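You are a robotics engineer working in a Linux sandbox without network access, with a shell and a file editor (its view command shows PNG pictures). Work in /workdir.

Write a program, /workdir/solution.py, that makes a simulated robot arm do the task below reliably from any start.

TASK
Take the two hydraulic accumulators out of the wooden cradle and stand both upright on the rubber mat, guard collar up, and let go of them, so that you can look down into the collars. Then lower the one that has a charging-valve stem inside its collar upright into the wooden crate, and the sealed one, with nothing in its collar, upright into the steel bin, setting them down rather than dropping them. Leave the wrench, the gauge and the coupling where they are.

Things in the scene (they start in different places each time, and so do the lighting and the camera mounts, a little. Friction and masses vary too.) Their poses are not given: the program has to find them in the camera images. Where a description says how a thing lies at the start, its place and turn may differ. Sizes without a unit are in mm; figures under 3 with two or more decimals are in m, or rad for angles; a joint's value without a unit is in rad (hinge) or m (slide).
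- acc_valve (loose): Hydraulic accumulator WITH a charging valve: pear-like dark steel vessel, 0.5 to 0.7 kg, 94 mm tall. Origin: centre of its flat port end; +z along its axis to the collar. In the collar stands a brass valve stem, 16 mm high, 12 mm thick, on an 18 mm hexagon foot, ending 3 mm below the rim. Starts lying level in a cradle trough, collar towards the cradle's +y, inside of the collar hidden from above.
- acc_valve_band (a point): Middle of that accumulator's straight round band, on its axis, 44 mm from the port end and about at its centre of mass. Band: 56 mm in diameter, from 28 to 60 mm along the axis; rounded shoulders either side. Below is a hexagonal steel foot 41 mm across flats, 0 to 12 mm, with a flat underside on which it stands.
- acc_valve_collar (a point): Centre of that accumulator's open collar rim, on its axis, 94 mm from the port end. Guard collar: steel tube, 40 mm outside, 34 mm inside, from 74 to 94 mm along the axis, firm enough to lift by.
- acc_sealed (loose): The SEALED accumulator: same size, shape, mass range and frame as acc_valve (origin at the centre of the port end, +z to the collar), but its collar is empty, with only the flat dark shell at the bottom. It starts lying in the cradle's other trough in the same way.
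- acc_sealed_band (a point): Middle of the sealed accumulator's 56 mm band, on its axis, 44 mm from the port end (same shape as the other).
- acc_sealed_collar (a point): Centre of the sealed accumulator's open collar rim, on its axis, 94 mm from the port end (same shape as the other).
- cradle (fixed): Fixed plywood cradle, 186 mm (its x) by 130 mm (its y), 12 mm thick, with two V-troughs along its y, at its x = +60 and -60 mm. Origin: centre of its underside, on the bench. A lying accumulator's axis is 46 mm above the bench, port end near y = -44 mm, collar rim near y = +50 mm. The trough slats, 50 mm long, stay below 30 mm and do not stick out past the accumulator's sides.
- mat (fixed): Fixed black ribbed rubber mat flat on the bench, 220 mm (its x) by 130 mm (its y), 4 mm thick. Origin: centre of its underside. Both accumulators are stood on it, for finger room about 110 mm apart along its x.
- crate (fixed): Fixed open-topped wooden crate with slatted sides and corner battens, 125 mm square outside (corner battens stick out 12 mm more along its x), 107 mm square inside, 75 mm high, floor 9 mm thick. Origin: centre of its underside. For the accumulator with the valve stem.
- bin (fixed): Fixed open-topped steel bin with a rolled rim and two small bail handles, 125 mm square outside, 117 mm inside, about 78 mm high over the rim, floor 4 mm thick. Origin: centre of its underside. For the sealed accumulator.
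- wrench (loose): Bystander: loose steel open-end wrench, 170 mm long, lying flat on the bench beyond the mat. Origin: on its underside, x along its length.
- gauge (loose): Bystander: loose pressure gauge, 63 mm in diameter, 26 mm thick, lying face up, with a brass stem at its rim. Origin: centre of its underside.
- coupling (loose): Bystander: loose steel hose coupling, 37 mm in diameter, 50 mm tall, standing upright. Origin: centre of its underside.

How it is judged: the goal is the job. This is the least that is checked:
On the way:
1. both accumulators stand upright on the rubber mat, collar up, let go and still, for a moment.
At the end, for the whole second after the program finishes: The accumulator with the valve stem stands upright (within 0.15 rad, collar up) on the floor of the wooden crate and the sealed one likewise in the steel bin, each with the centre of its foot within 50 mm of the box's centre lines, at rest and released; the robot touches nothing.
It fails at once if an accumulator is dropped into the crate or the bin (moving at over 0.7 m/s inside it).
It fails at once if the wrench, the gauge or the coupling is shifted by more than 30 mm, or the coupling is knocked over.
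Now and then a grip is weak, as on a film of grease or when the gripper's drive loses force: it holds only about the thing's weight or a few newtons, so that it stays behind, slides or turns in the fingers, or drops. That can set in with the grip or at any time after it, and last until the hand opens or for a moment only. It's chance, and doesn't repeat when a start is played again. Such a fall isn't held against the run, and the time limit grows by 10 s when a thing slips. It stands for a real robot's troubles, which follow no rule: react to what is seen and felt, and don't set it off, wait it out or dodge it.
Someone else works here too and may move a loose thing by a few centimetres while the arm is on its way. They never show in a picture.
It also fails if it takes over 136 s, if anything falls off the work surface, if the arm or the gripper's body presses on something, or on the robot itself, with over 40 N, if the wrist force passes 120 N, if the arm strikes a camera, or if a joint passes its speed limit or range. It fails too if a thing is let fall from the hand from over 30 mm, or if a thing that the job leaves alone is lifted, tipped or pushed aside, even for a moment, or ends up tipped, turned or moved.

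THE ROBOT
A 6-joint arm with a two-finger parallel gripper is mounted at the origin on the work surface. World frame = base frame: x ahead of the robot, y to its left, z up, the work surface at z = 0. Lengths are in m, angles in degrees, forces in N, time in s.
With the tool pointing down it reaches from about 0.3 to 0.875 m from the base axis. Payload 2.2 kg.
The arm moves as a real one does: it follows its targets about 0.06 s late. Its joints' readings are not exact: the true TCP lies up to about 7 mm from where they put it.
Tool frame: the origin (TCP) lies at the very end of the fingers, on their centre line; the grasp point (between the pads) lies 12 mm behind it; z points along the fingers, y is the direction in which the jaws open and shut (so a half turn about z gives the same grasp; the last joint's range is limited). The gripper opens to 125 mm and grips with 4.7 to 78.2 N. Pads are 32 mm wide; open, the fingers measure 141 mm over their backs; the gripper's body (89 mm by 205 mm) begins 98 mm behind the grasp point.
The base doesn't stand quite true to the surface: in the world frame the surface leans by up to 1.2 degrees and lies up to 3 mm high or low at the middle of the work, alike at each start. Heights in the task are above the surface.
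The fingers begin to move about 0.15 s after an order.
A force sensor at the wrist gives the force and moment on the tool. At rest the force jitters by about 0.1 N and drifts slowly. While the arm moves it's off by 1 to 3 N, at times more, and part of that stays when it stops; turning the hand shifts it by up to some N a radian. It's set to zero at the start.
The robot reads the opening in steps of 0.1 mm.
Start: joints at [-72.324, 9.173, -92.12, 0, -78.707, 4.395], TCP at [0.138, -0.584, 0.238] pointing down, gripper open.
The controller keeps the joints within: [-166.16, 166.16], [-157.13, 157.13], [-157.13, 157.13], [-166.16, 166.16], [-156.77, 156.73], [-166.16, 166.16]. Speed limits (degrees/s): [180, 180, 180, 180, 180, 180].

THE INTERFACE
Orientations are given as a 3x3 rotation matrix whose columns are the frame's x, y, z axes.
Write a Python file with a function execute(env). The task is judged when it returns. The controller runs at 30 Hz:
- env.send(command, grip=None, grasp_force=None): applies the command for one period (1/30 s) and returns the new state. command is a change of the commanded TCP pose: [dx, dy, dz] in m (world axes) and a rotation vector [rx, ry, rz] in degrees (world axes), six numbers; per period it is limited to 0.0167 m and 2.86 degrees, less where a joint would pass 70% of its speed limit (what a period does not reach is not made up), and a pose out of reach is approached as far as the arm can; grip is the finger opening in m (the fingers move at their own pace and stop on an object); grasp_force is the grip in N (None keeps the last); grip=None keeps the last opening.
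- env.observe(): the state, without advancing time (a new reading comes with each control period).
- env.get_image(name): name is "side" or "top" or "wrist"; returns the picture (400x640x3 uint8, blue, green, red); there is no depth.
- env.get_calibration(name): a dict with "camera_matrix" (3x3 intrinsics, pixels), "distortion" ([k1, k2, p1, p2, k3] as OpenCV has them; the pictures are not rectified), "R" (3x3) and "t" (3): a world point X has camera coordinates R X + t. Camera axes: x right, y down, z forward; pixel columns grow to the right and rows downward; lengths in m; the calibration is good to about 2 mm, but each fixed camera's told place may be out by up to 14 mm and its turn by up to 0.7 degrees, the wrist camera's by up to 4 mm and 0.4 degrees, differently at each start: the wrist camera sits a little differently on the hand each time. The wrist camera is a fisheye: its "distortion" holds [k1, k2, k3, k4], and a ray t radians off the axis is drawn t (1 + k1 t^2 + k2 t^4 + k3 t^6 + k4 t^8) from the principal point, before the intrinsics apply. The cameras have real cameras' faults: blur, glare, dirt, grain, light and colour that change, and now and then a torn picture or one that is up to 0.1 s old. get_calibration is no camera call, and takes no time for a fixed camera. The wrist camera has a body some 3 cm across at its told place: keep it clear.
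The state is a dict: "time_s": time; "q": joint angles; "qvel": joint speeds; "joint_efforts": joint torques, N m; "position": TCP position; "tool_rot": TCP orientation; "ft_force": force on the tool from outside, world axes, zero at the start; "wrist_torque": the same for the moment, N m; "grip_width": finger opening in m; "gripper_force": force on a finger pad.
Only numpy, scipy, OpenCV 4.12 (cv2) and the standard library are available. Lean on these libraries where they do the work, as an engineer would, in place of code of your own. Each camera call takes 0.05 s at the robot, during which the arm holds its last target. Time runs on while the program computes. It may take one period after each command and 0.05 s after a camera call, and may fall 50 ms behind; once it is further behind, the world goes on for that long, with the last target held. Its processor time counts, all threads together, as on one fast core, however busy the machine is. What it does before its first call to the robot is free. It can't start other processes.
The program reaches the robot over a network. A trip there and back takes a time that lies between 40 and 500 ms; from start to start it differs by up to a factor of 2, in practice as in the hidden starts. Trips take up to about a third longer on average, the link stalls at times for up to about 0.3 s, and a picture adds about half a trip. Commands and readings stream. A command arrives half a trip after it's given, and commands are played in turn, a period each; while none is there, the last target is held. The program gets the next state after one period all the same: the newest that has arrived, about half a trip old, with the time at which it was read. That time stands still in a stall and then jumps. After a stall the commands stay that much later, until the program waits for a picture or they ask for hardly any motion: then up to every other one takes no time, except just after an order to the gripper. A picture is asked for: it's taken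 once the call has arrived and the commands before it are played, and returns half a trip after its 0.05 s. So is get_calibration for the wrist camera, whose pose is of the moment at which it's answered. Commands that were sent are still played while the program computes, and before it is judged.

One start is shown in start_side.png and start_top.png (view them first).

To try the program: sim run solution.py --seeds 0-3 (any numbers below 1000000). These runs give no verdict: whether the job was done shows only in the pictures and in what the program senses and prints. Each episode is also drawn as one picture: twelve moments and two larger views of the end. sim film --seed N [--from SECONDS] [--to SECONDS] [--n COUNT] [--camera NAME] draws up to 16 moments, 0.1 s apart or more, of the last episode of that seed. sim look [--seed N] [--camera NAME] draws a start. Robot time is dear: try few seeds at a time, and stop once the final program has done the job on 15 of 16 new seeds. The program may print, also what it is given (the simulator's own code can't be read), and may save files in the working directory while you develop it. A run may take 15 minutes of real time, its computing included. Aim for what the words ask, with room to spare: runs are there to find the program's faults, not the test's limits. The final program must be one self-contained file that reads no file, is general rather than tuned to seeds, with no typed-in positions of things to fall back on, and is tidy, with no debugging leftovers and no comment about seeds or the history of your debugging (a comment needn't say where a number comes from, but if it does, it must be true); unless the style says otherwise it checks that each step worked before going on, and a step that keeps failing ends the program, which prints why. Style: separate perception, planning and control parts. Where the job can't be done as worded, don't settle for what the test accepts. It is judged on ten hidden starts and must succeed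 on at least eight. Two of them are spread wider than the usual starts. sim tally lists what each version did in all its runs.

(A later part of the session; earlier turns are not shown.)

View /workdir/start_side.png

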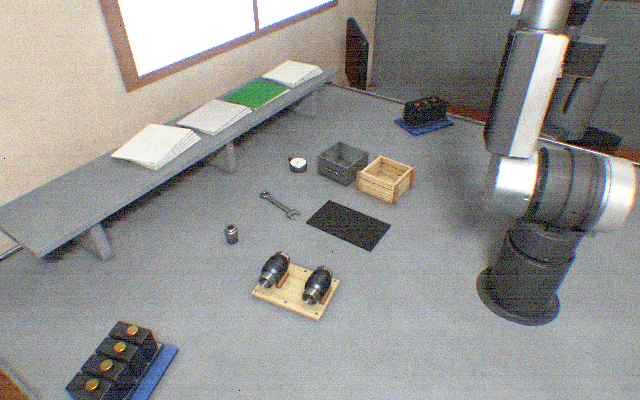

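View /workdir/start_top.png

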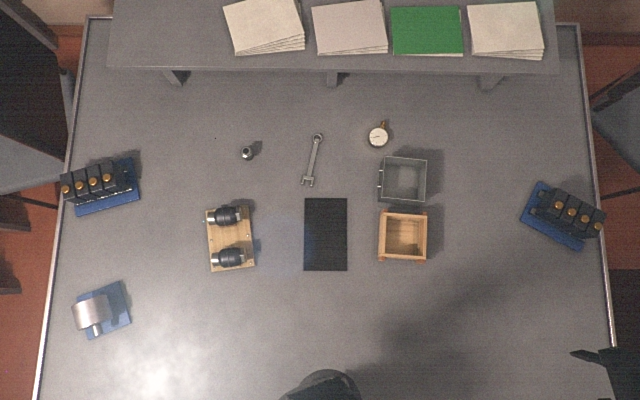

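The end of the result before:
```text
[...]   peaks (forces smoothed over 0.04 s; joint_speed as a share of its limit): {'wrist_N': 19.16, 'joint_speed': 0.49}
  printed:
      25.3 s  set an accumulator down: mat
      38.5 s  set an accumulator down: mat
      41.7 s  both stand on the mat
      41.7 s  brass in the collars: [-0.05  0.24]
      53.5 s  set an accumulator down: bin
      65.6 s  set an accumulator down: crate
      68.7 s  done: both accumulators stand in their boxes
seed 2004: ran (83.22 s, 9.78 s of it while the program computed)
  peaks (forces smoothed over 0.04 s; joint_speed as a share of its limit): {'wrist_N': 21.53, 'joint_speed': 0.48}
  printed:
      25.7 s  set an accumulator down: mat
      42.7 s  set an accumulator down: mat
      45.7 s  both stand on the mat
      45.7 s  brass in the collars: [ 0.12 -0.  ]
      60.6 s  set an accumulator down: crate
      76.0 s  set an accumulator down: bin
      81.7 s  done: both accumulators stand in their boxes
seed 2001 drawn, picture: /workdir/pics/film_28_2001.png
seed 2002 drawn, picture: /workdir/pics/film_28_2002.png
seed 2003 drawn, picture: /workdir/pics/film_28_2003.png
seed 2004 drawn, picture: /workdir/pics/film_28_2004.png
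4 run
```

```bash
cd /workdir; sim run solution.py --seeds 2005-2008
```

View /workdir/pics/film_28_2004.png

```text
seed 2005: ran (68.09 s, 5.47 s of it while the program computed)
  peaks (forces smoothed over 0.04 s; joint_speed as a share of its limit): {'wrist_N': 19.22, 'joint_speed': 0.49}
  printed:
      24.0 s  set an accumulator down: mat
      37.1 s  set an accumulator down: mat
      40.1 s  both stand on the mat
      40.1 s  brass in the collars: [-0.02  0.36]
      51.2 s  set an accumulator down: bin
      63.3 s  set an accumulator down: crate
      66.6 s  done: both accumulators stand in their boxes
seed 2006: ran (72.33 s, 8.57 s of it while the program computed)
  peaks (forces smoothed over 0.04 s; joint_speed as a share of its limit): {'wrist_N': 20.05, 'joint_speed': 0.49}
  printed:
      25.1 s  set an accumulator down: mat
      38.2 s  set an accumulator down: mat
      41.1 s  both stand on the mat
      41.1 s  brass in the collars: [-0.    0.37]
      54.0 s  set an accumulator down: bin
      67.5 s  set an accumulator down: crate
      70.8 s  done: both accumulators stand in their boxes
seed 2007: ran (68.12 s, 5.51 s of it while the program computed)
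  peaks (forces smoothed over 0.04 s; joint_speed as a share of its limit): {'wrist_N': 19.54, 'joint_speed': 0.49}
  printed:
      24.0 s  set an accumulator down: mat
      36.9 s  set an accumulator down: mat
      39.6 s  both stand on the mat
      39.6 s  brass in the collars: [ 0.3  -0.04]
      50.9 s  set an accumulator down: crate
      63.4 s  set an accumulator down: bin
      66.6 s  done: both accumulators stand in their boxes
seed 2008: ran (95.66 s, 8.57 s of it while the program computed)
  peaks (forces smoothed over 0.04 s; joint_speed as a share of its limit): {'wrist_N': 30.19, 'joint_speed': 0.49}
  printed:
      28.6 s  set an accumulator down: mat
      37.7 s  setback: the accumulator slipped out of the fingers
      40.1 s  found it lying at [0.574 0.227 0.036]
      57.8 s  set an accumulator down: mat
      60.9 s  both stand on the mat
      60.9 s  brass in the collars: [ 0.22 -0.  ]
      74.7 s  set an accumulator down: crate
      90.3 s  set an accumulator down: bin
      94.1 s  done: both accumulators stand in their boxes
seed 2005 drawn, picture: /workdir/pics/film_32_2005.png
seed 2006 drawn, picture: /workdir/pics/film_32_2006.png
seed 2007 drawn, picture: /workdir/pics/film_32_2007.png
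seed 2008 drawn, picture: /workdir/pics/film_32_2008.png
4 run
```

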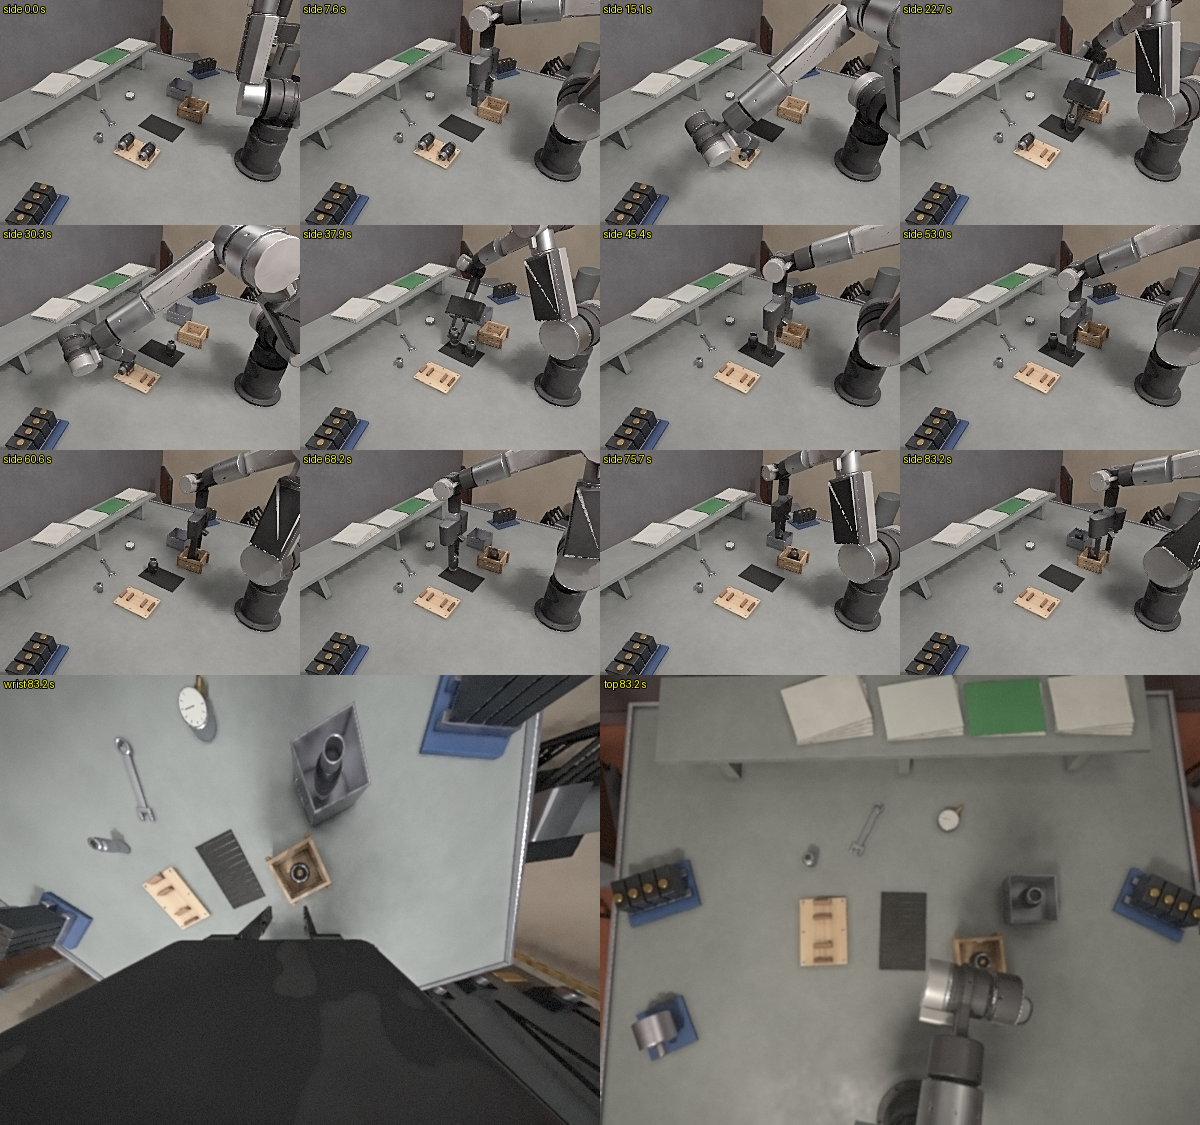

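```bash
cd /workdir; sim run solution.py --seeds 2009-2012
```

```text
seed 2009: ran (98.14 s, 8.55 s of it while the program computed)
  peaks (forces smoothed over 0.04 s; joint_speed as a share of its limit): {'wrist_N': 27.12, 'joint_speed': 0.49}
  printed:
      24.9 s  set an accumulator down: mat
      34.1 s  setback: the accumulator slipped out of the fingers
      36.4 s  found it lying at [0.576 0.232 0.034]
      51.1 s  set an accumulator down: mat
      54.7 s  both stand on the mat
      54.7 s  brass in the collars: [ 0.38 -0.02]
      61.0 s  setback: the accumulator slipped out of the fingers
      63.5 s  found it standing at [0.487 0.039 0.04 ]
      77.2 s  set an accumulator down: crate
      91.1 s  set an accumulator down: bin
      96.6 s  done: both accumulators stand in their boxes
seed 2010: ran (70.42 s, 6.28 s of it while the program computed)
  peaks (forces smoothed over 0.04 s; joint_speed as a share of its limit): {'wrist_N': 22.44, 'joint_speed': 0.49}
  printed:
      24.2 s  set an accumulator down: mat
      37.6 s  set an accumulator down: mat
      40.4 s  both stand on the mat
      40.4 s  brass in the collars: [-0.03  0.28]
      54.1 s  set an accumulator down: bin
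      65.8 s  set an accumulator down: crate
      68.9 s  done: both accumulators stand in their boxes
seed 2011: ran (98.21 s, 7.24 s of it while the program computed)
  peaks (forces smoothed over 0.04 s; joint_speed as a share of its limit): {'wrist_N': 31.1, 'joint_speed': 0.49}
  printed:
      27.4 s  set an accumulator down: mat
      37.6 s  setback: the accumulator slipped out of the fingers
      40.0 s  found it lying at [0.576 0.28  0.034]
      57.2 s  set an accumulator down: mat
      61.1 s  both stand on the mat
      61.1 s  brass in the collars: [-0.05  0.27]
      75.3 s  set an accumulator down: bin
      90.9 s  set an accumulator down: crate
      96.7 s  done: both accumulators stand in their boxes
seed 2012: ran (74.48 s, 5.14 s of it while the program computed)
  peaks (forces smoothed over 0.04 s; joint_speed as a share of its limit): {'wrist_N': 25.43, 'joint_speed': 0.49}
  printed:
      24.8 s  set an accumulator down: mat
      38.2 s  set an accumulator down: mat
      42.0 s  both stand on the mat
      42.0 s  brass in the collars: [ 0.31 -0.02]
      54.9 s  set an accumulator down: crate
      68.4 s  set an accumulator down: bin
      73.0 s  done: both accumulators stand in their boxes
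seed 2009 drawn, picture: /workdir/pics/film_36_2009.png
seed 2010 drawn, picture: /workdir/pics/film_36_2010.png
seed 2011 drawn, picture: /workdir/pics/film_36_2011.png
seed 2012 drawn, picture: /workdir/pics/film_36_2012.png
4 run
```

```bash
cd /workdir; sim film --seed 2009 --from 30.6 --to 33.6 --n 12 --camera wrist; sim film --seed 2011 --from 33.6 --to 37 --n 12 --camera wrist
```

```text
picture: /workdir/pics/part_3_2009.png
picture: /workdir/pics/part_4_2011.png
```

View /workdir/pics/part_3_2009.png

View /workdir/pics/part_4_2011.png

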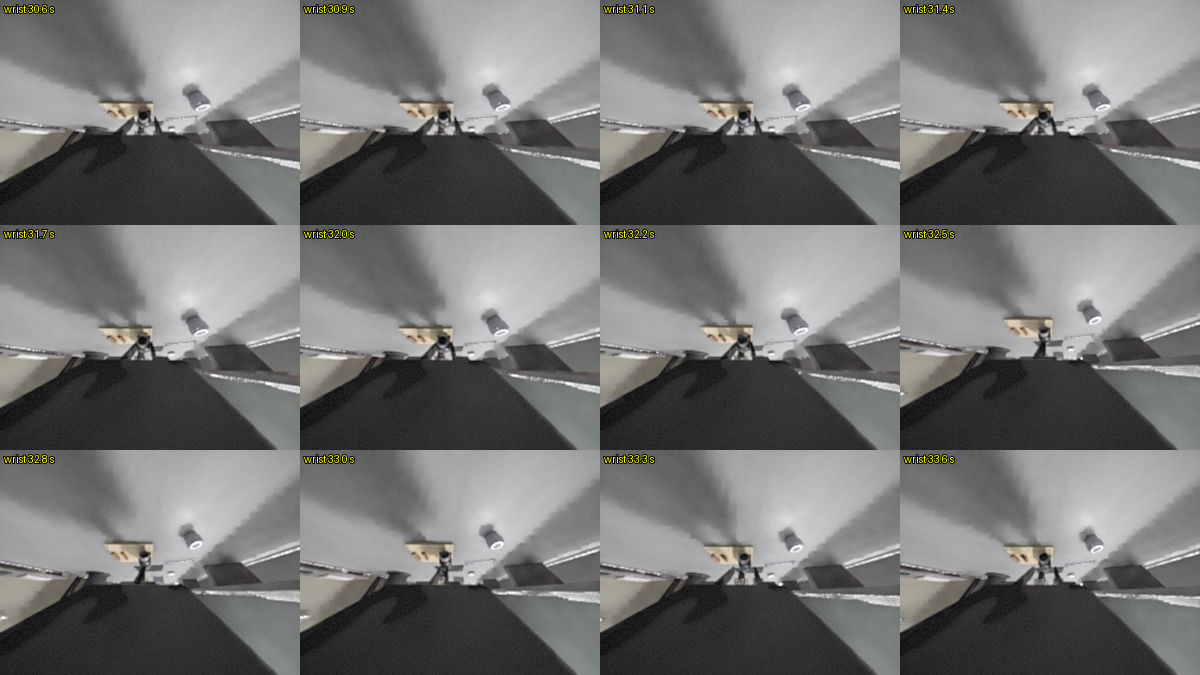

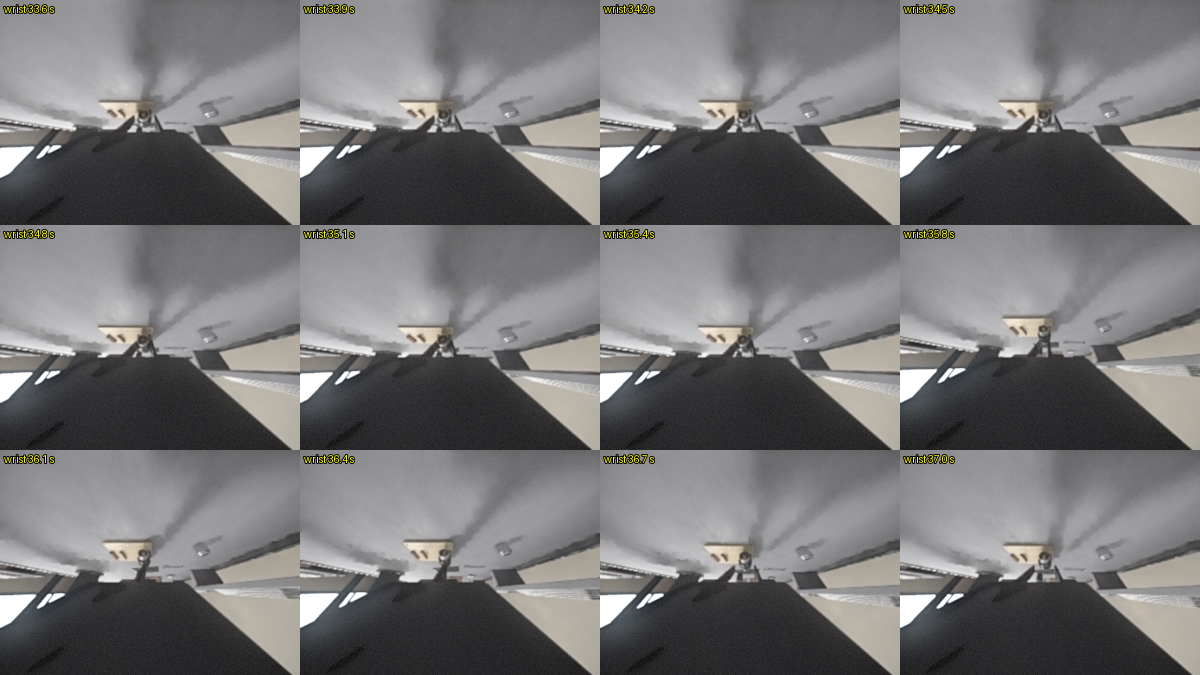

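```bash
cd /workdir; sim run solution.py --seeds 2013-2016; sim tally
python3 - <<'E'
import cv2,glob,numpy as np
A=[];B=[]
for s in range(2001,2017):
    im=cv2.imread(glob.glob(f'pics/film_*_{s}.png')[0])
    w=cv2.resize(im[795:945,225:375],(240,240),interpolation=cv2.INTER_CUBIC);t=im[770:1010,740:1100].copy()
    cv2.putText(w,str(s),(3,15),0,.55,(0,255,255),2);A.append(np.hstack([w,t]))
cv2.imwrite('m.png',np.vstack([np.hstack(A[i:i+3]) if i+3<=16 else np.hstack([A[15],0*A[0],0*A[0]]) for i in range(0,16,3)]))
for s in range(2001,2017):
    im=cv2.imread(glob.glob(f'pics/film_*_{s}.png')[0]);a=im[70:190,70:230];b=im[520:640,970:1130]
    B.append(cv2.resize(np.hstack([a,b]),None,fx=1.5,fy=1.5,interpolation=cv2.INTER_CUBIC))
cv2.imwrite('m2.png',np.vstack([np.hstack(B[i:i+4]) for i in range(0,16,4)]))
E
```

View /workdir/m.png

View /workdir/m2.png

```text
seed 2013: ran (102.8 s, 10.68 s of it while the program computed)
  peaks (forces smoothed over 0.04 s; joint_speed as a share of its limit): {'wrist_N': 31.51, 'joint_speed': 0.49}
  printed:
      20.7 s  setback: the accumulator slipped out of the fingers
      23.2 s  found it lying at [0.444 0.202 0.037]
      39.1 s  set an accumulator down: mat
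      52.9 s  set an accumulator down: mat
      57.2 s  both stand on the mat
      57.2 s  brass in the collars: [ 0.31 -0.02]
      70.9 s  set an accumulator down: crate
      78.9 s  setback: the accumulator slipped out of the fingers
      81.3 s  found it standing at [ 0.547 -0.034  0.042]
      96.8 s  set an accumulator down: bin
     101.2 s  done: both accumulators stand in their boxes
seed 2014: ran (68.93 s, 5.19 s of it while the program computed)
  peaks (forces smoothed over 0.04 s; joint_speed as a share of its limit): {'wrist_N': 21.24, 'joint_speed': 0.49}
  printed:
      24.2 s  set an accumulator down: mat
      38.4 s  set an accumulator down: mat
      41.4 s  both stand on the mat
      41.4 s  brass in the collars: [-0.07  0.06]
      52.4 s  set an accumulator down: bin
      64.4 s  set an accumulator down: crate
      67.4 s  done: both accumulators stand in their boxes
seed 2015: ran (77.48 s, 8.78 s of it while the program computed)
  peaks (forces smoothed over 0.04 s; joint_speed as a share of its limit): {'wrist_N': 24.39, 'joint_speed': 0.49}
  printed:
      25.6 s  set an accumulator down: mat
      39.7 s  set an accumulator down: mat
      43.8 s  both stand on the mat
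      43.8 s  brass in the collars: [-0.01  0.19]
      58.2 s  set an accumulator down: bin
      72.9 s  set an accumulator down: crate
      76.0 s  done: both accumulators stand in their boxes
seed 2016: ran (99.31 s, 7.52 s of it while the program computed)
  peaks (forces smoothed over 0.04 s; joint_speed as a share of its limit): {'wrist_N': 26.53, 'joint_speed': 0.49}
  printed:
      27.7 s  set an accumulator down: mat
      36.4 s  setback: the grip is weak
      39.0 s  found it lying at [0.559 0.34  0.036]
      56.0 s  set an accumulator down: mat
      60.2 s  both stand on the mat
      60.2 s  brass in the collars: [ 0.32 -0.02]
      75.5 s  set an accumulator down: crate
      91.6 s  set an accumulator down: bin
      97.7 s  done: both accumulators stand in their boxes
seed 2013 drawn, picture: /workdir/pics/film_40_2013.png
seed 2014 drawn, picture: /workdir/pics/film_40_2014.png
seed 2015 drawn, picture: /workdir/pics/film_40_2015.png
seed 2016 drawn, picture: /workdir/pics/film_40_2016.png
4 run
version 1, dev/p1.py: 1 runs, on seeds 0; peak wrist force 4 N, highest fall 0 mm, largest shift of a thing to be left alone 0 mm
version 2, dev/p2.py: 1 runs, on seeds 1; peak wrist force 14 N, highest fall 0 mm, largest shift of a thing to be left alone 0 mm
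version 3, dev/rec.py: 1 runs, on seeds 1; peak wrist force 16 N, highest fall 0 mm, largest shift of a thing to be left alone 0 mm
version 4, dev/rec.py: 4 runs, on seeds 0,2,6,11; peak wrist force 25 N, highest fall 0 mm, largest shift of a thing to be left alone 0 mm
version 5, dev/rec.py: 4 runs, on seeds 3-5,7; peak wrist force 29 N, highest fall 39 mm, largest shift of a thing to be left alone 0 mm
version 6, dev/rec.py: 4 runs, on seeds 12,14,25,28; peak wrist force 54 N, highest fall 81 mm, largest shift of a thing to be left alone 0 mm
version 7, dev/rec.py: 4 runs, on seeds 4,30-31,37; peak wrist force 33 N, highest fall 63 mm, largest shift of a thing to be left alone 0 mm
version 8, solution.py: 4 runs, on seeds 1001-1004; peak wrist force 25 N, highest fall 0 mm, largest shift of a thing to be left alone 0 mm
version 9, dev/rec.py: 1 runs, on seeds 1002; peak wrist force 22 N, highest fall 0 mm, largest shift of a thing to be left alone 0 mm
version 10, solution.py as it stands: 16 runs, on seeds 2001-2016; peak wrist force 32 N, highest fall 0 mm, largest shift of a thing to be left alone 0 mm
```

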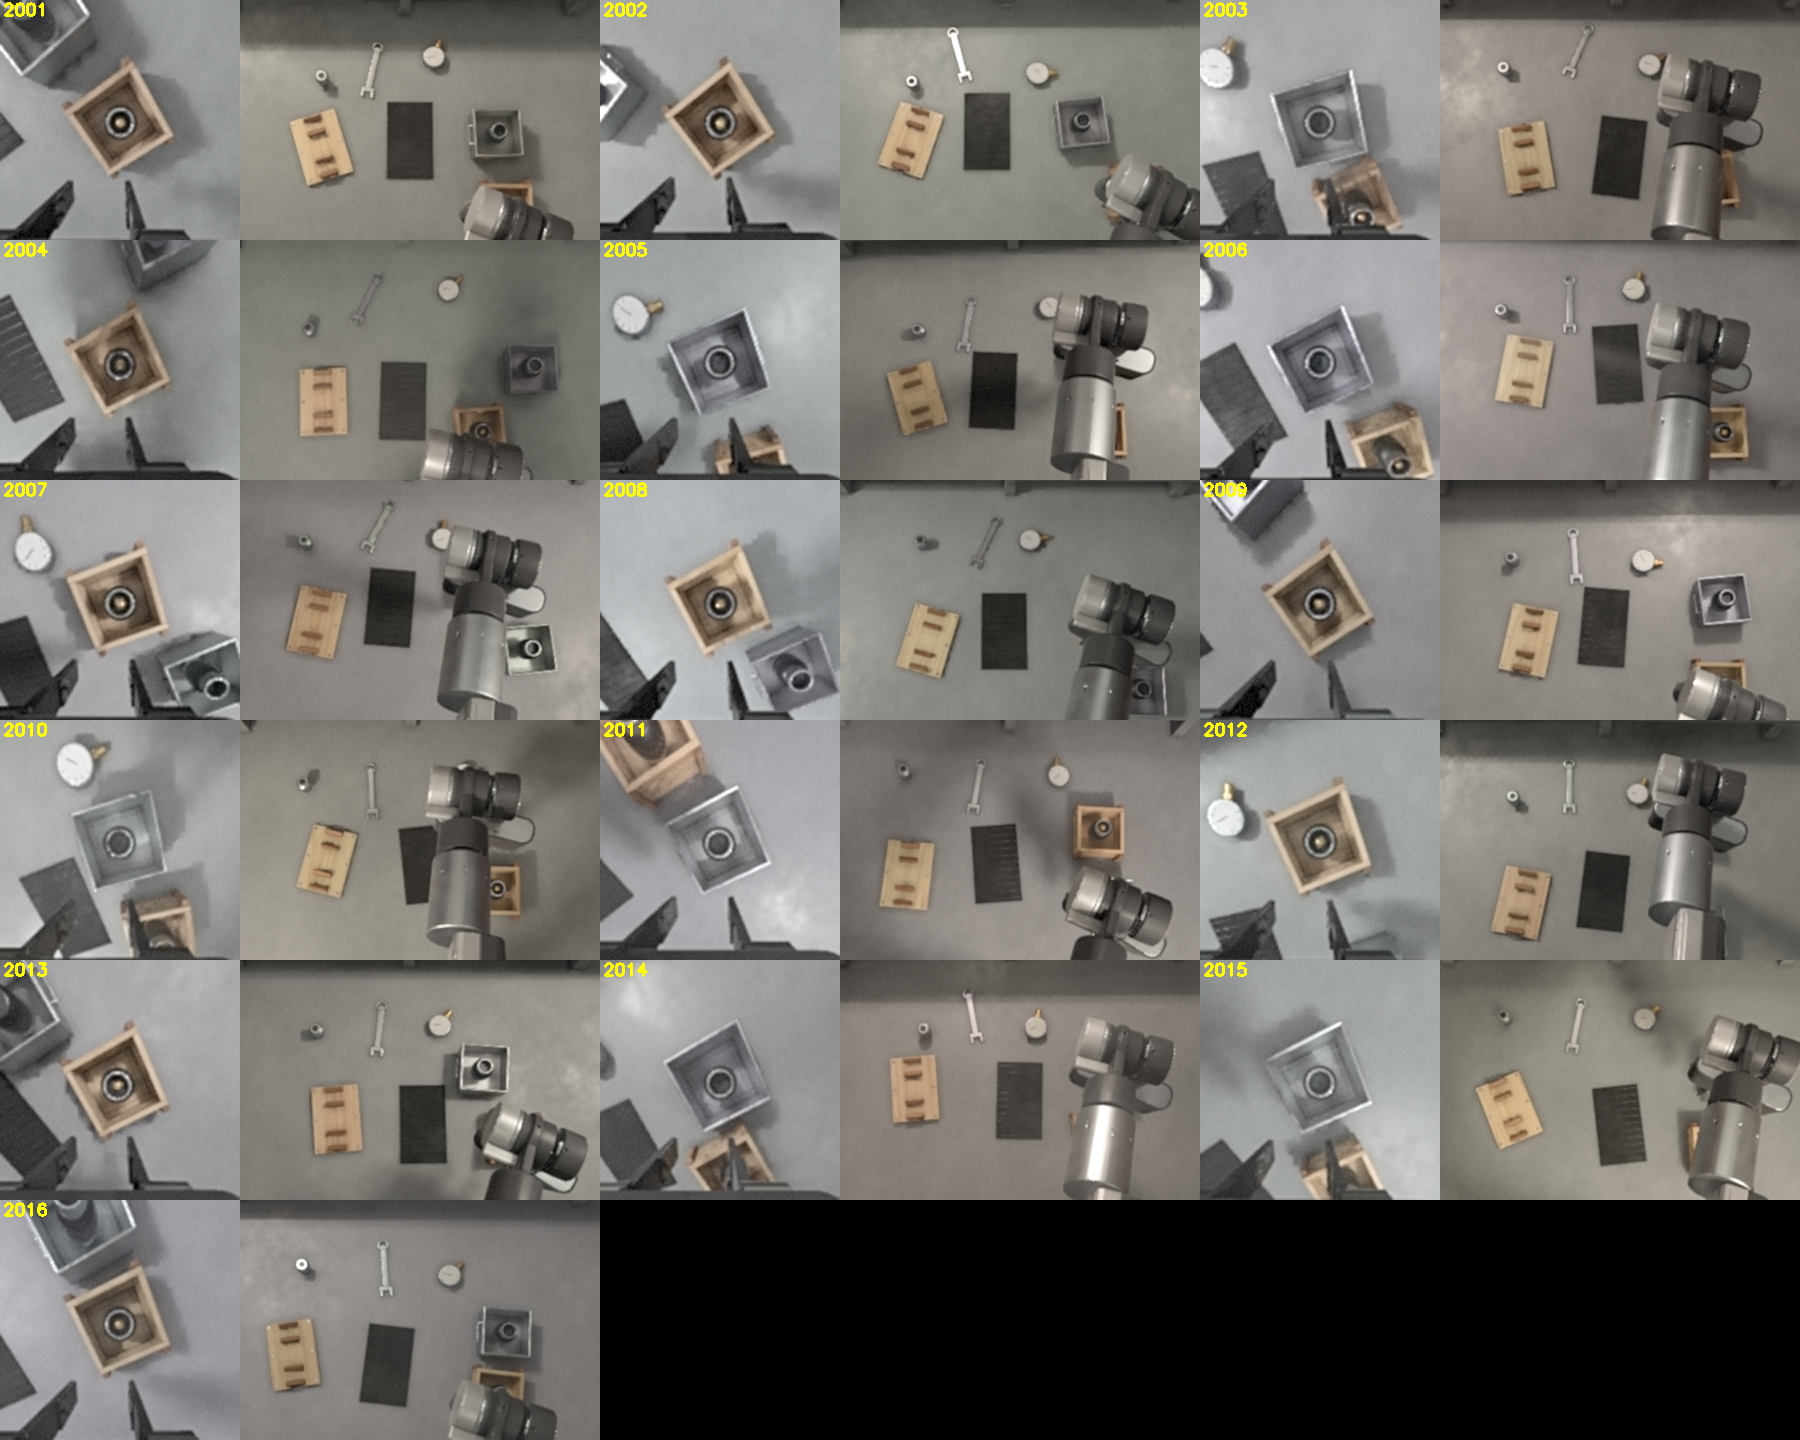

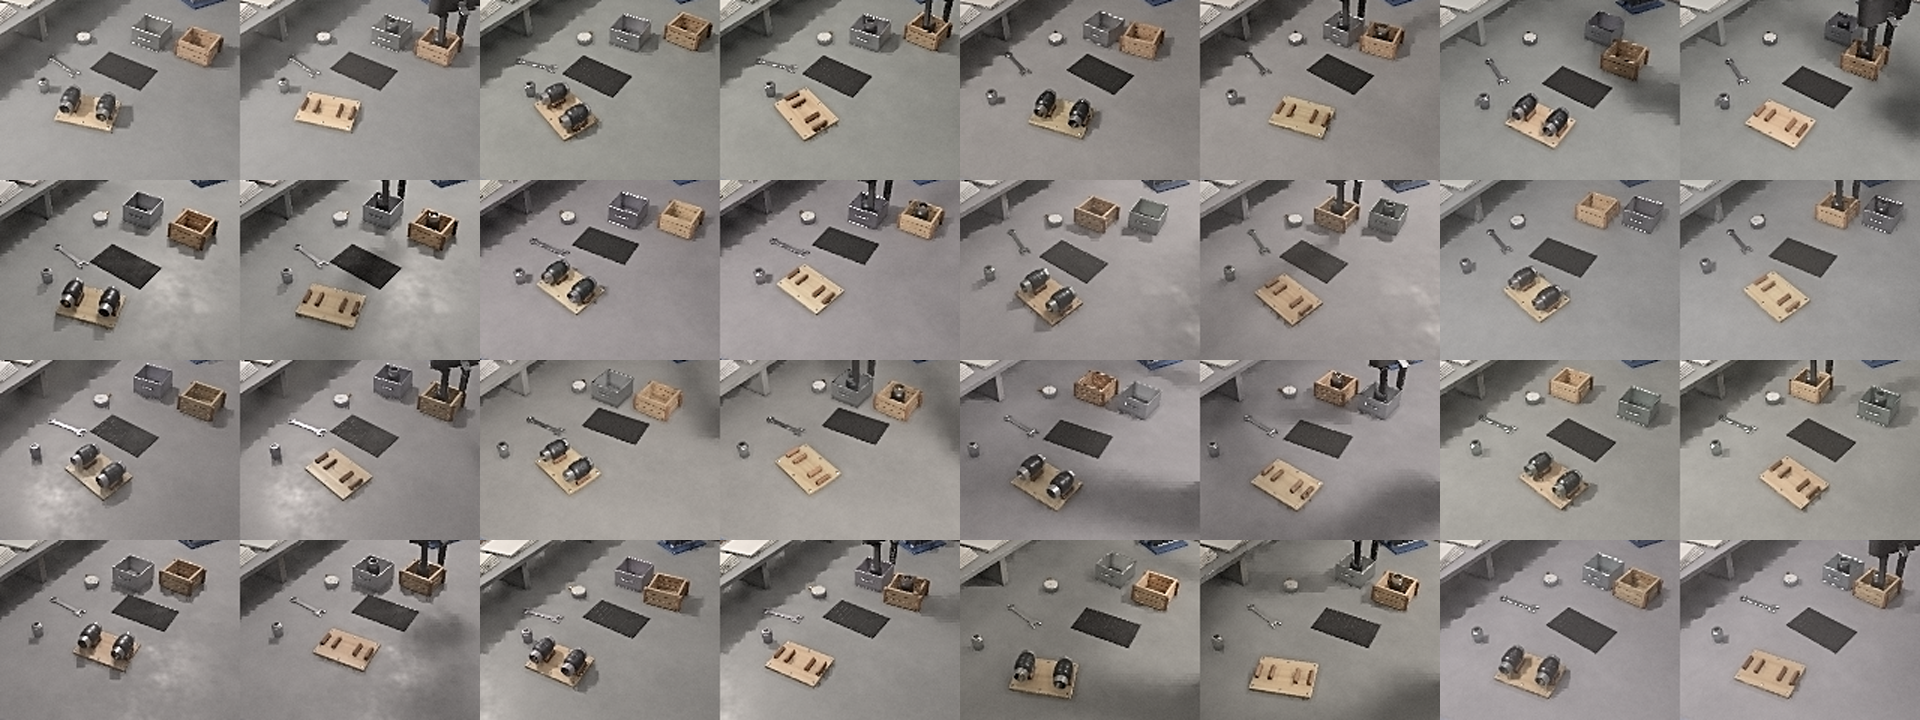

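```bash
cd /workdir; grep -n -i -E "seed|debug|todo|open\(|pickle|^import|^from" solution.py; wc -l solution.py; python3 - <<'E'
import ast,re
s=open('solution.py').read();t=ast.parse(s)
N={n.name for n in ast.walk(t) if isinstance(n,(ast.FunctionDef,ast.ClassDef))}|{n.id for n in ast.walk(t) if isinstance(n,ast.Name) and n.id.isupper()}
print('unused:',[n for n in N if len(re.findall(r'\b'+n+r'\b',s))<2])
E
rm -f m.png m2.png o.txt
```

```text
7:import itertools
8:from dataclasses import dataclass, replace
9:from typing import NamedTuple
11:import cv2
12:import numpy as np
13:from scipy.ndimage import maximum_filter
14:from scipy.spatial.transform import Rotation
1208:    def open(self, opening):
1456:            robot.open(grasp.opening)
1503:        robot.open(robot.width + RELEASE_GAP)
1515:        robot.open(max(robot.opening, min(robot.opening_before_grip, 2 * BAND_RADIUS + RELEASE_GAP)))
1524 solution.py
unused: ['execute']
```

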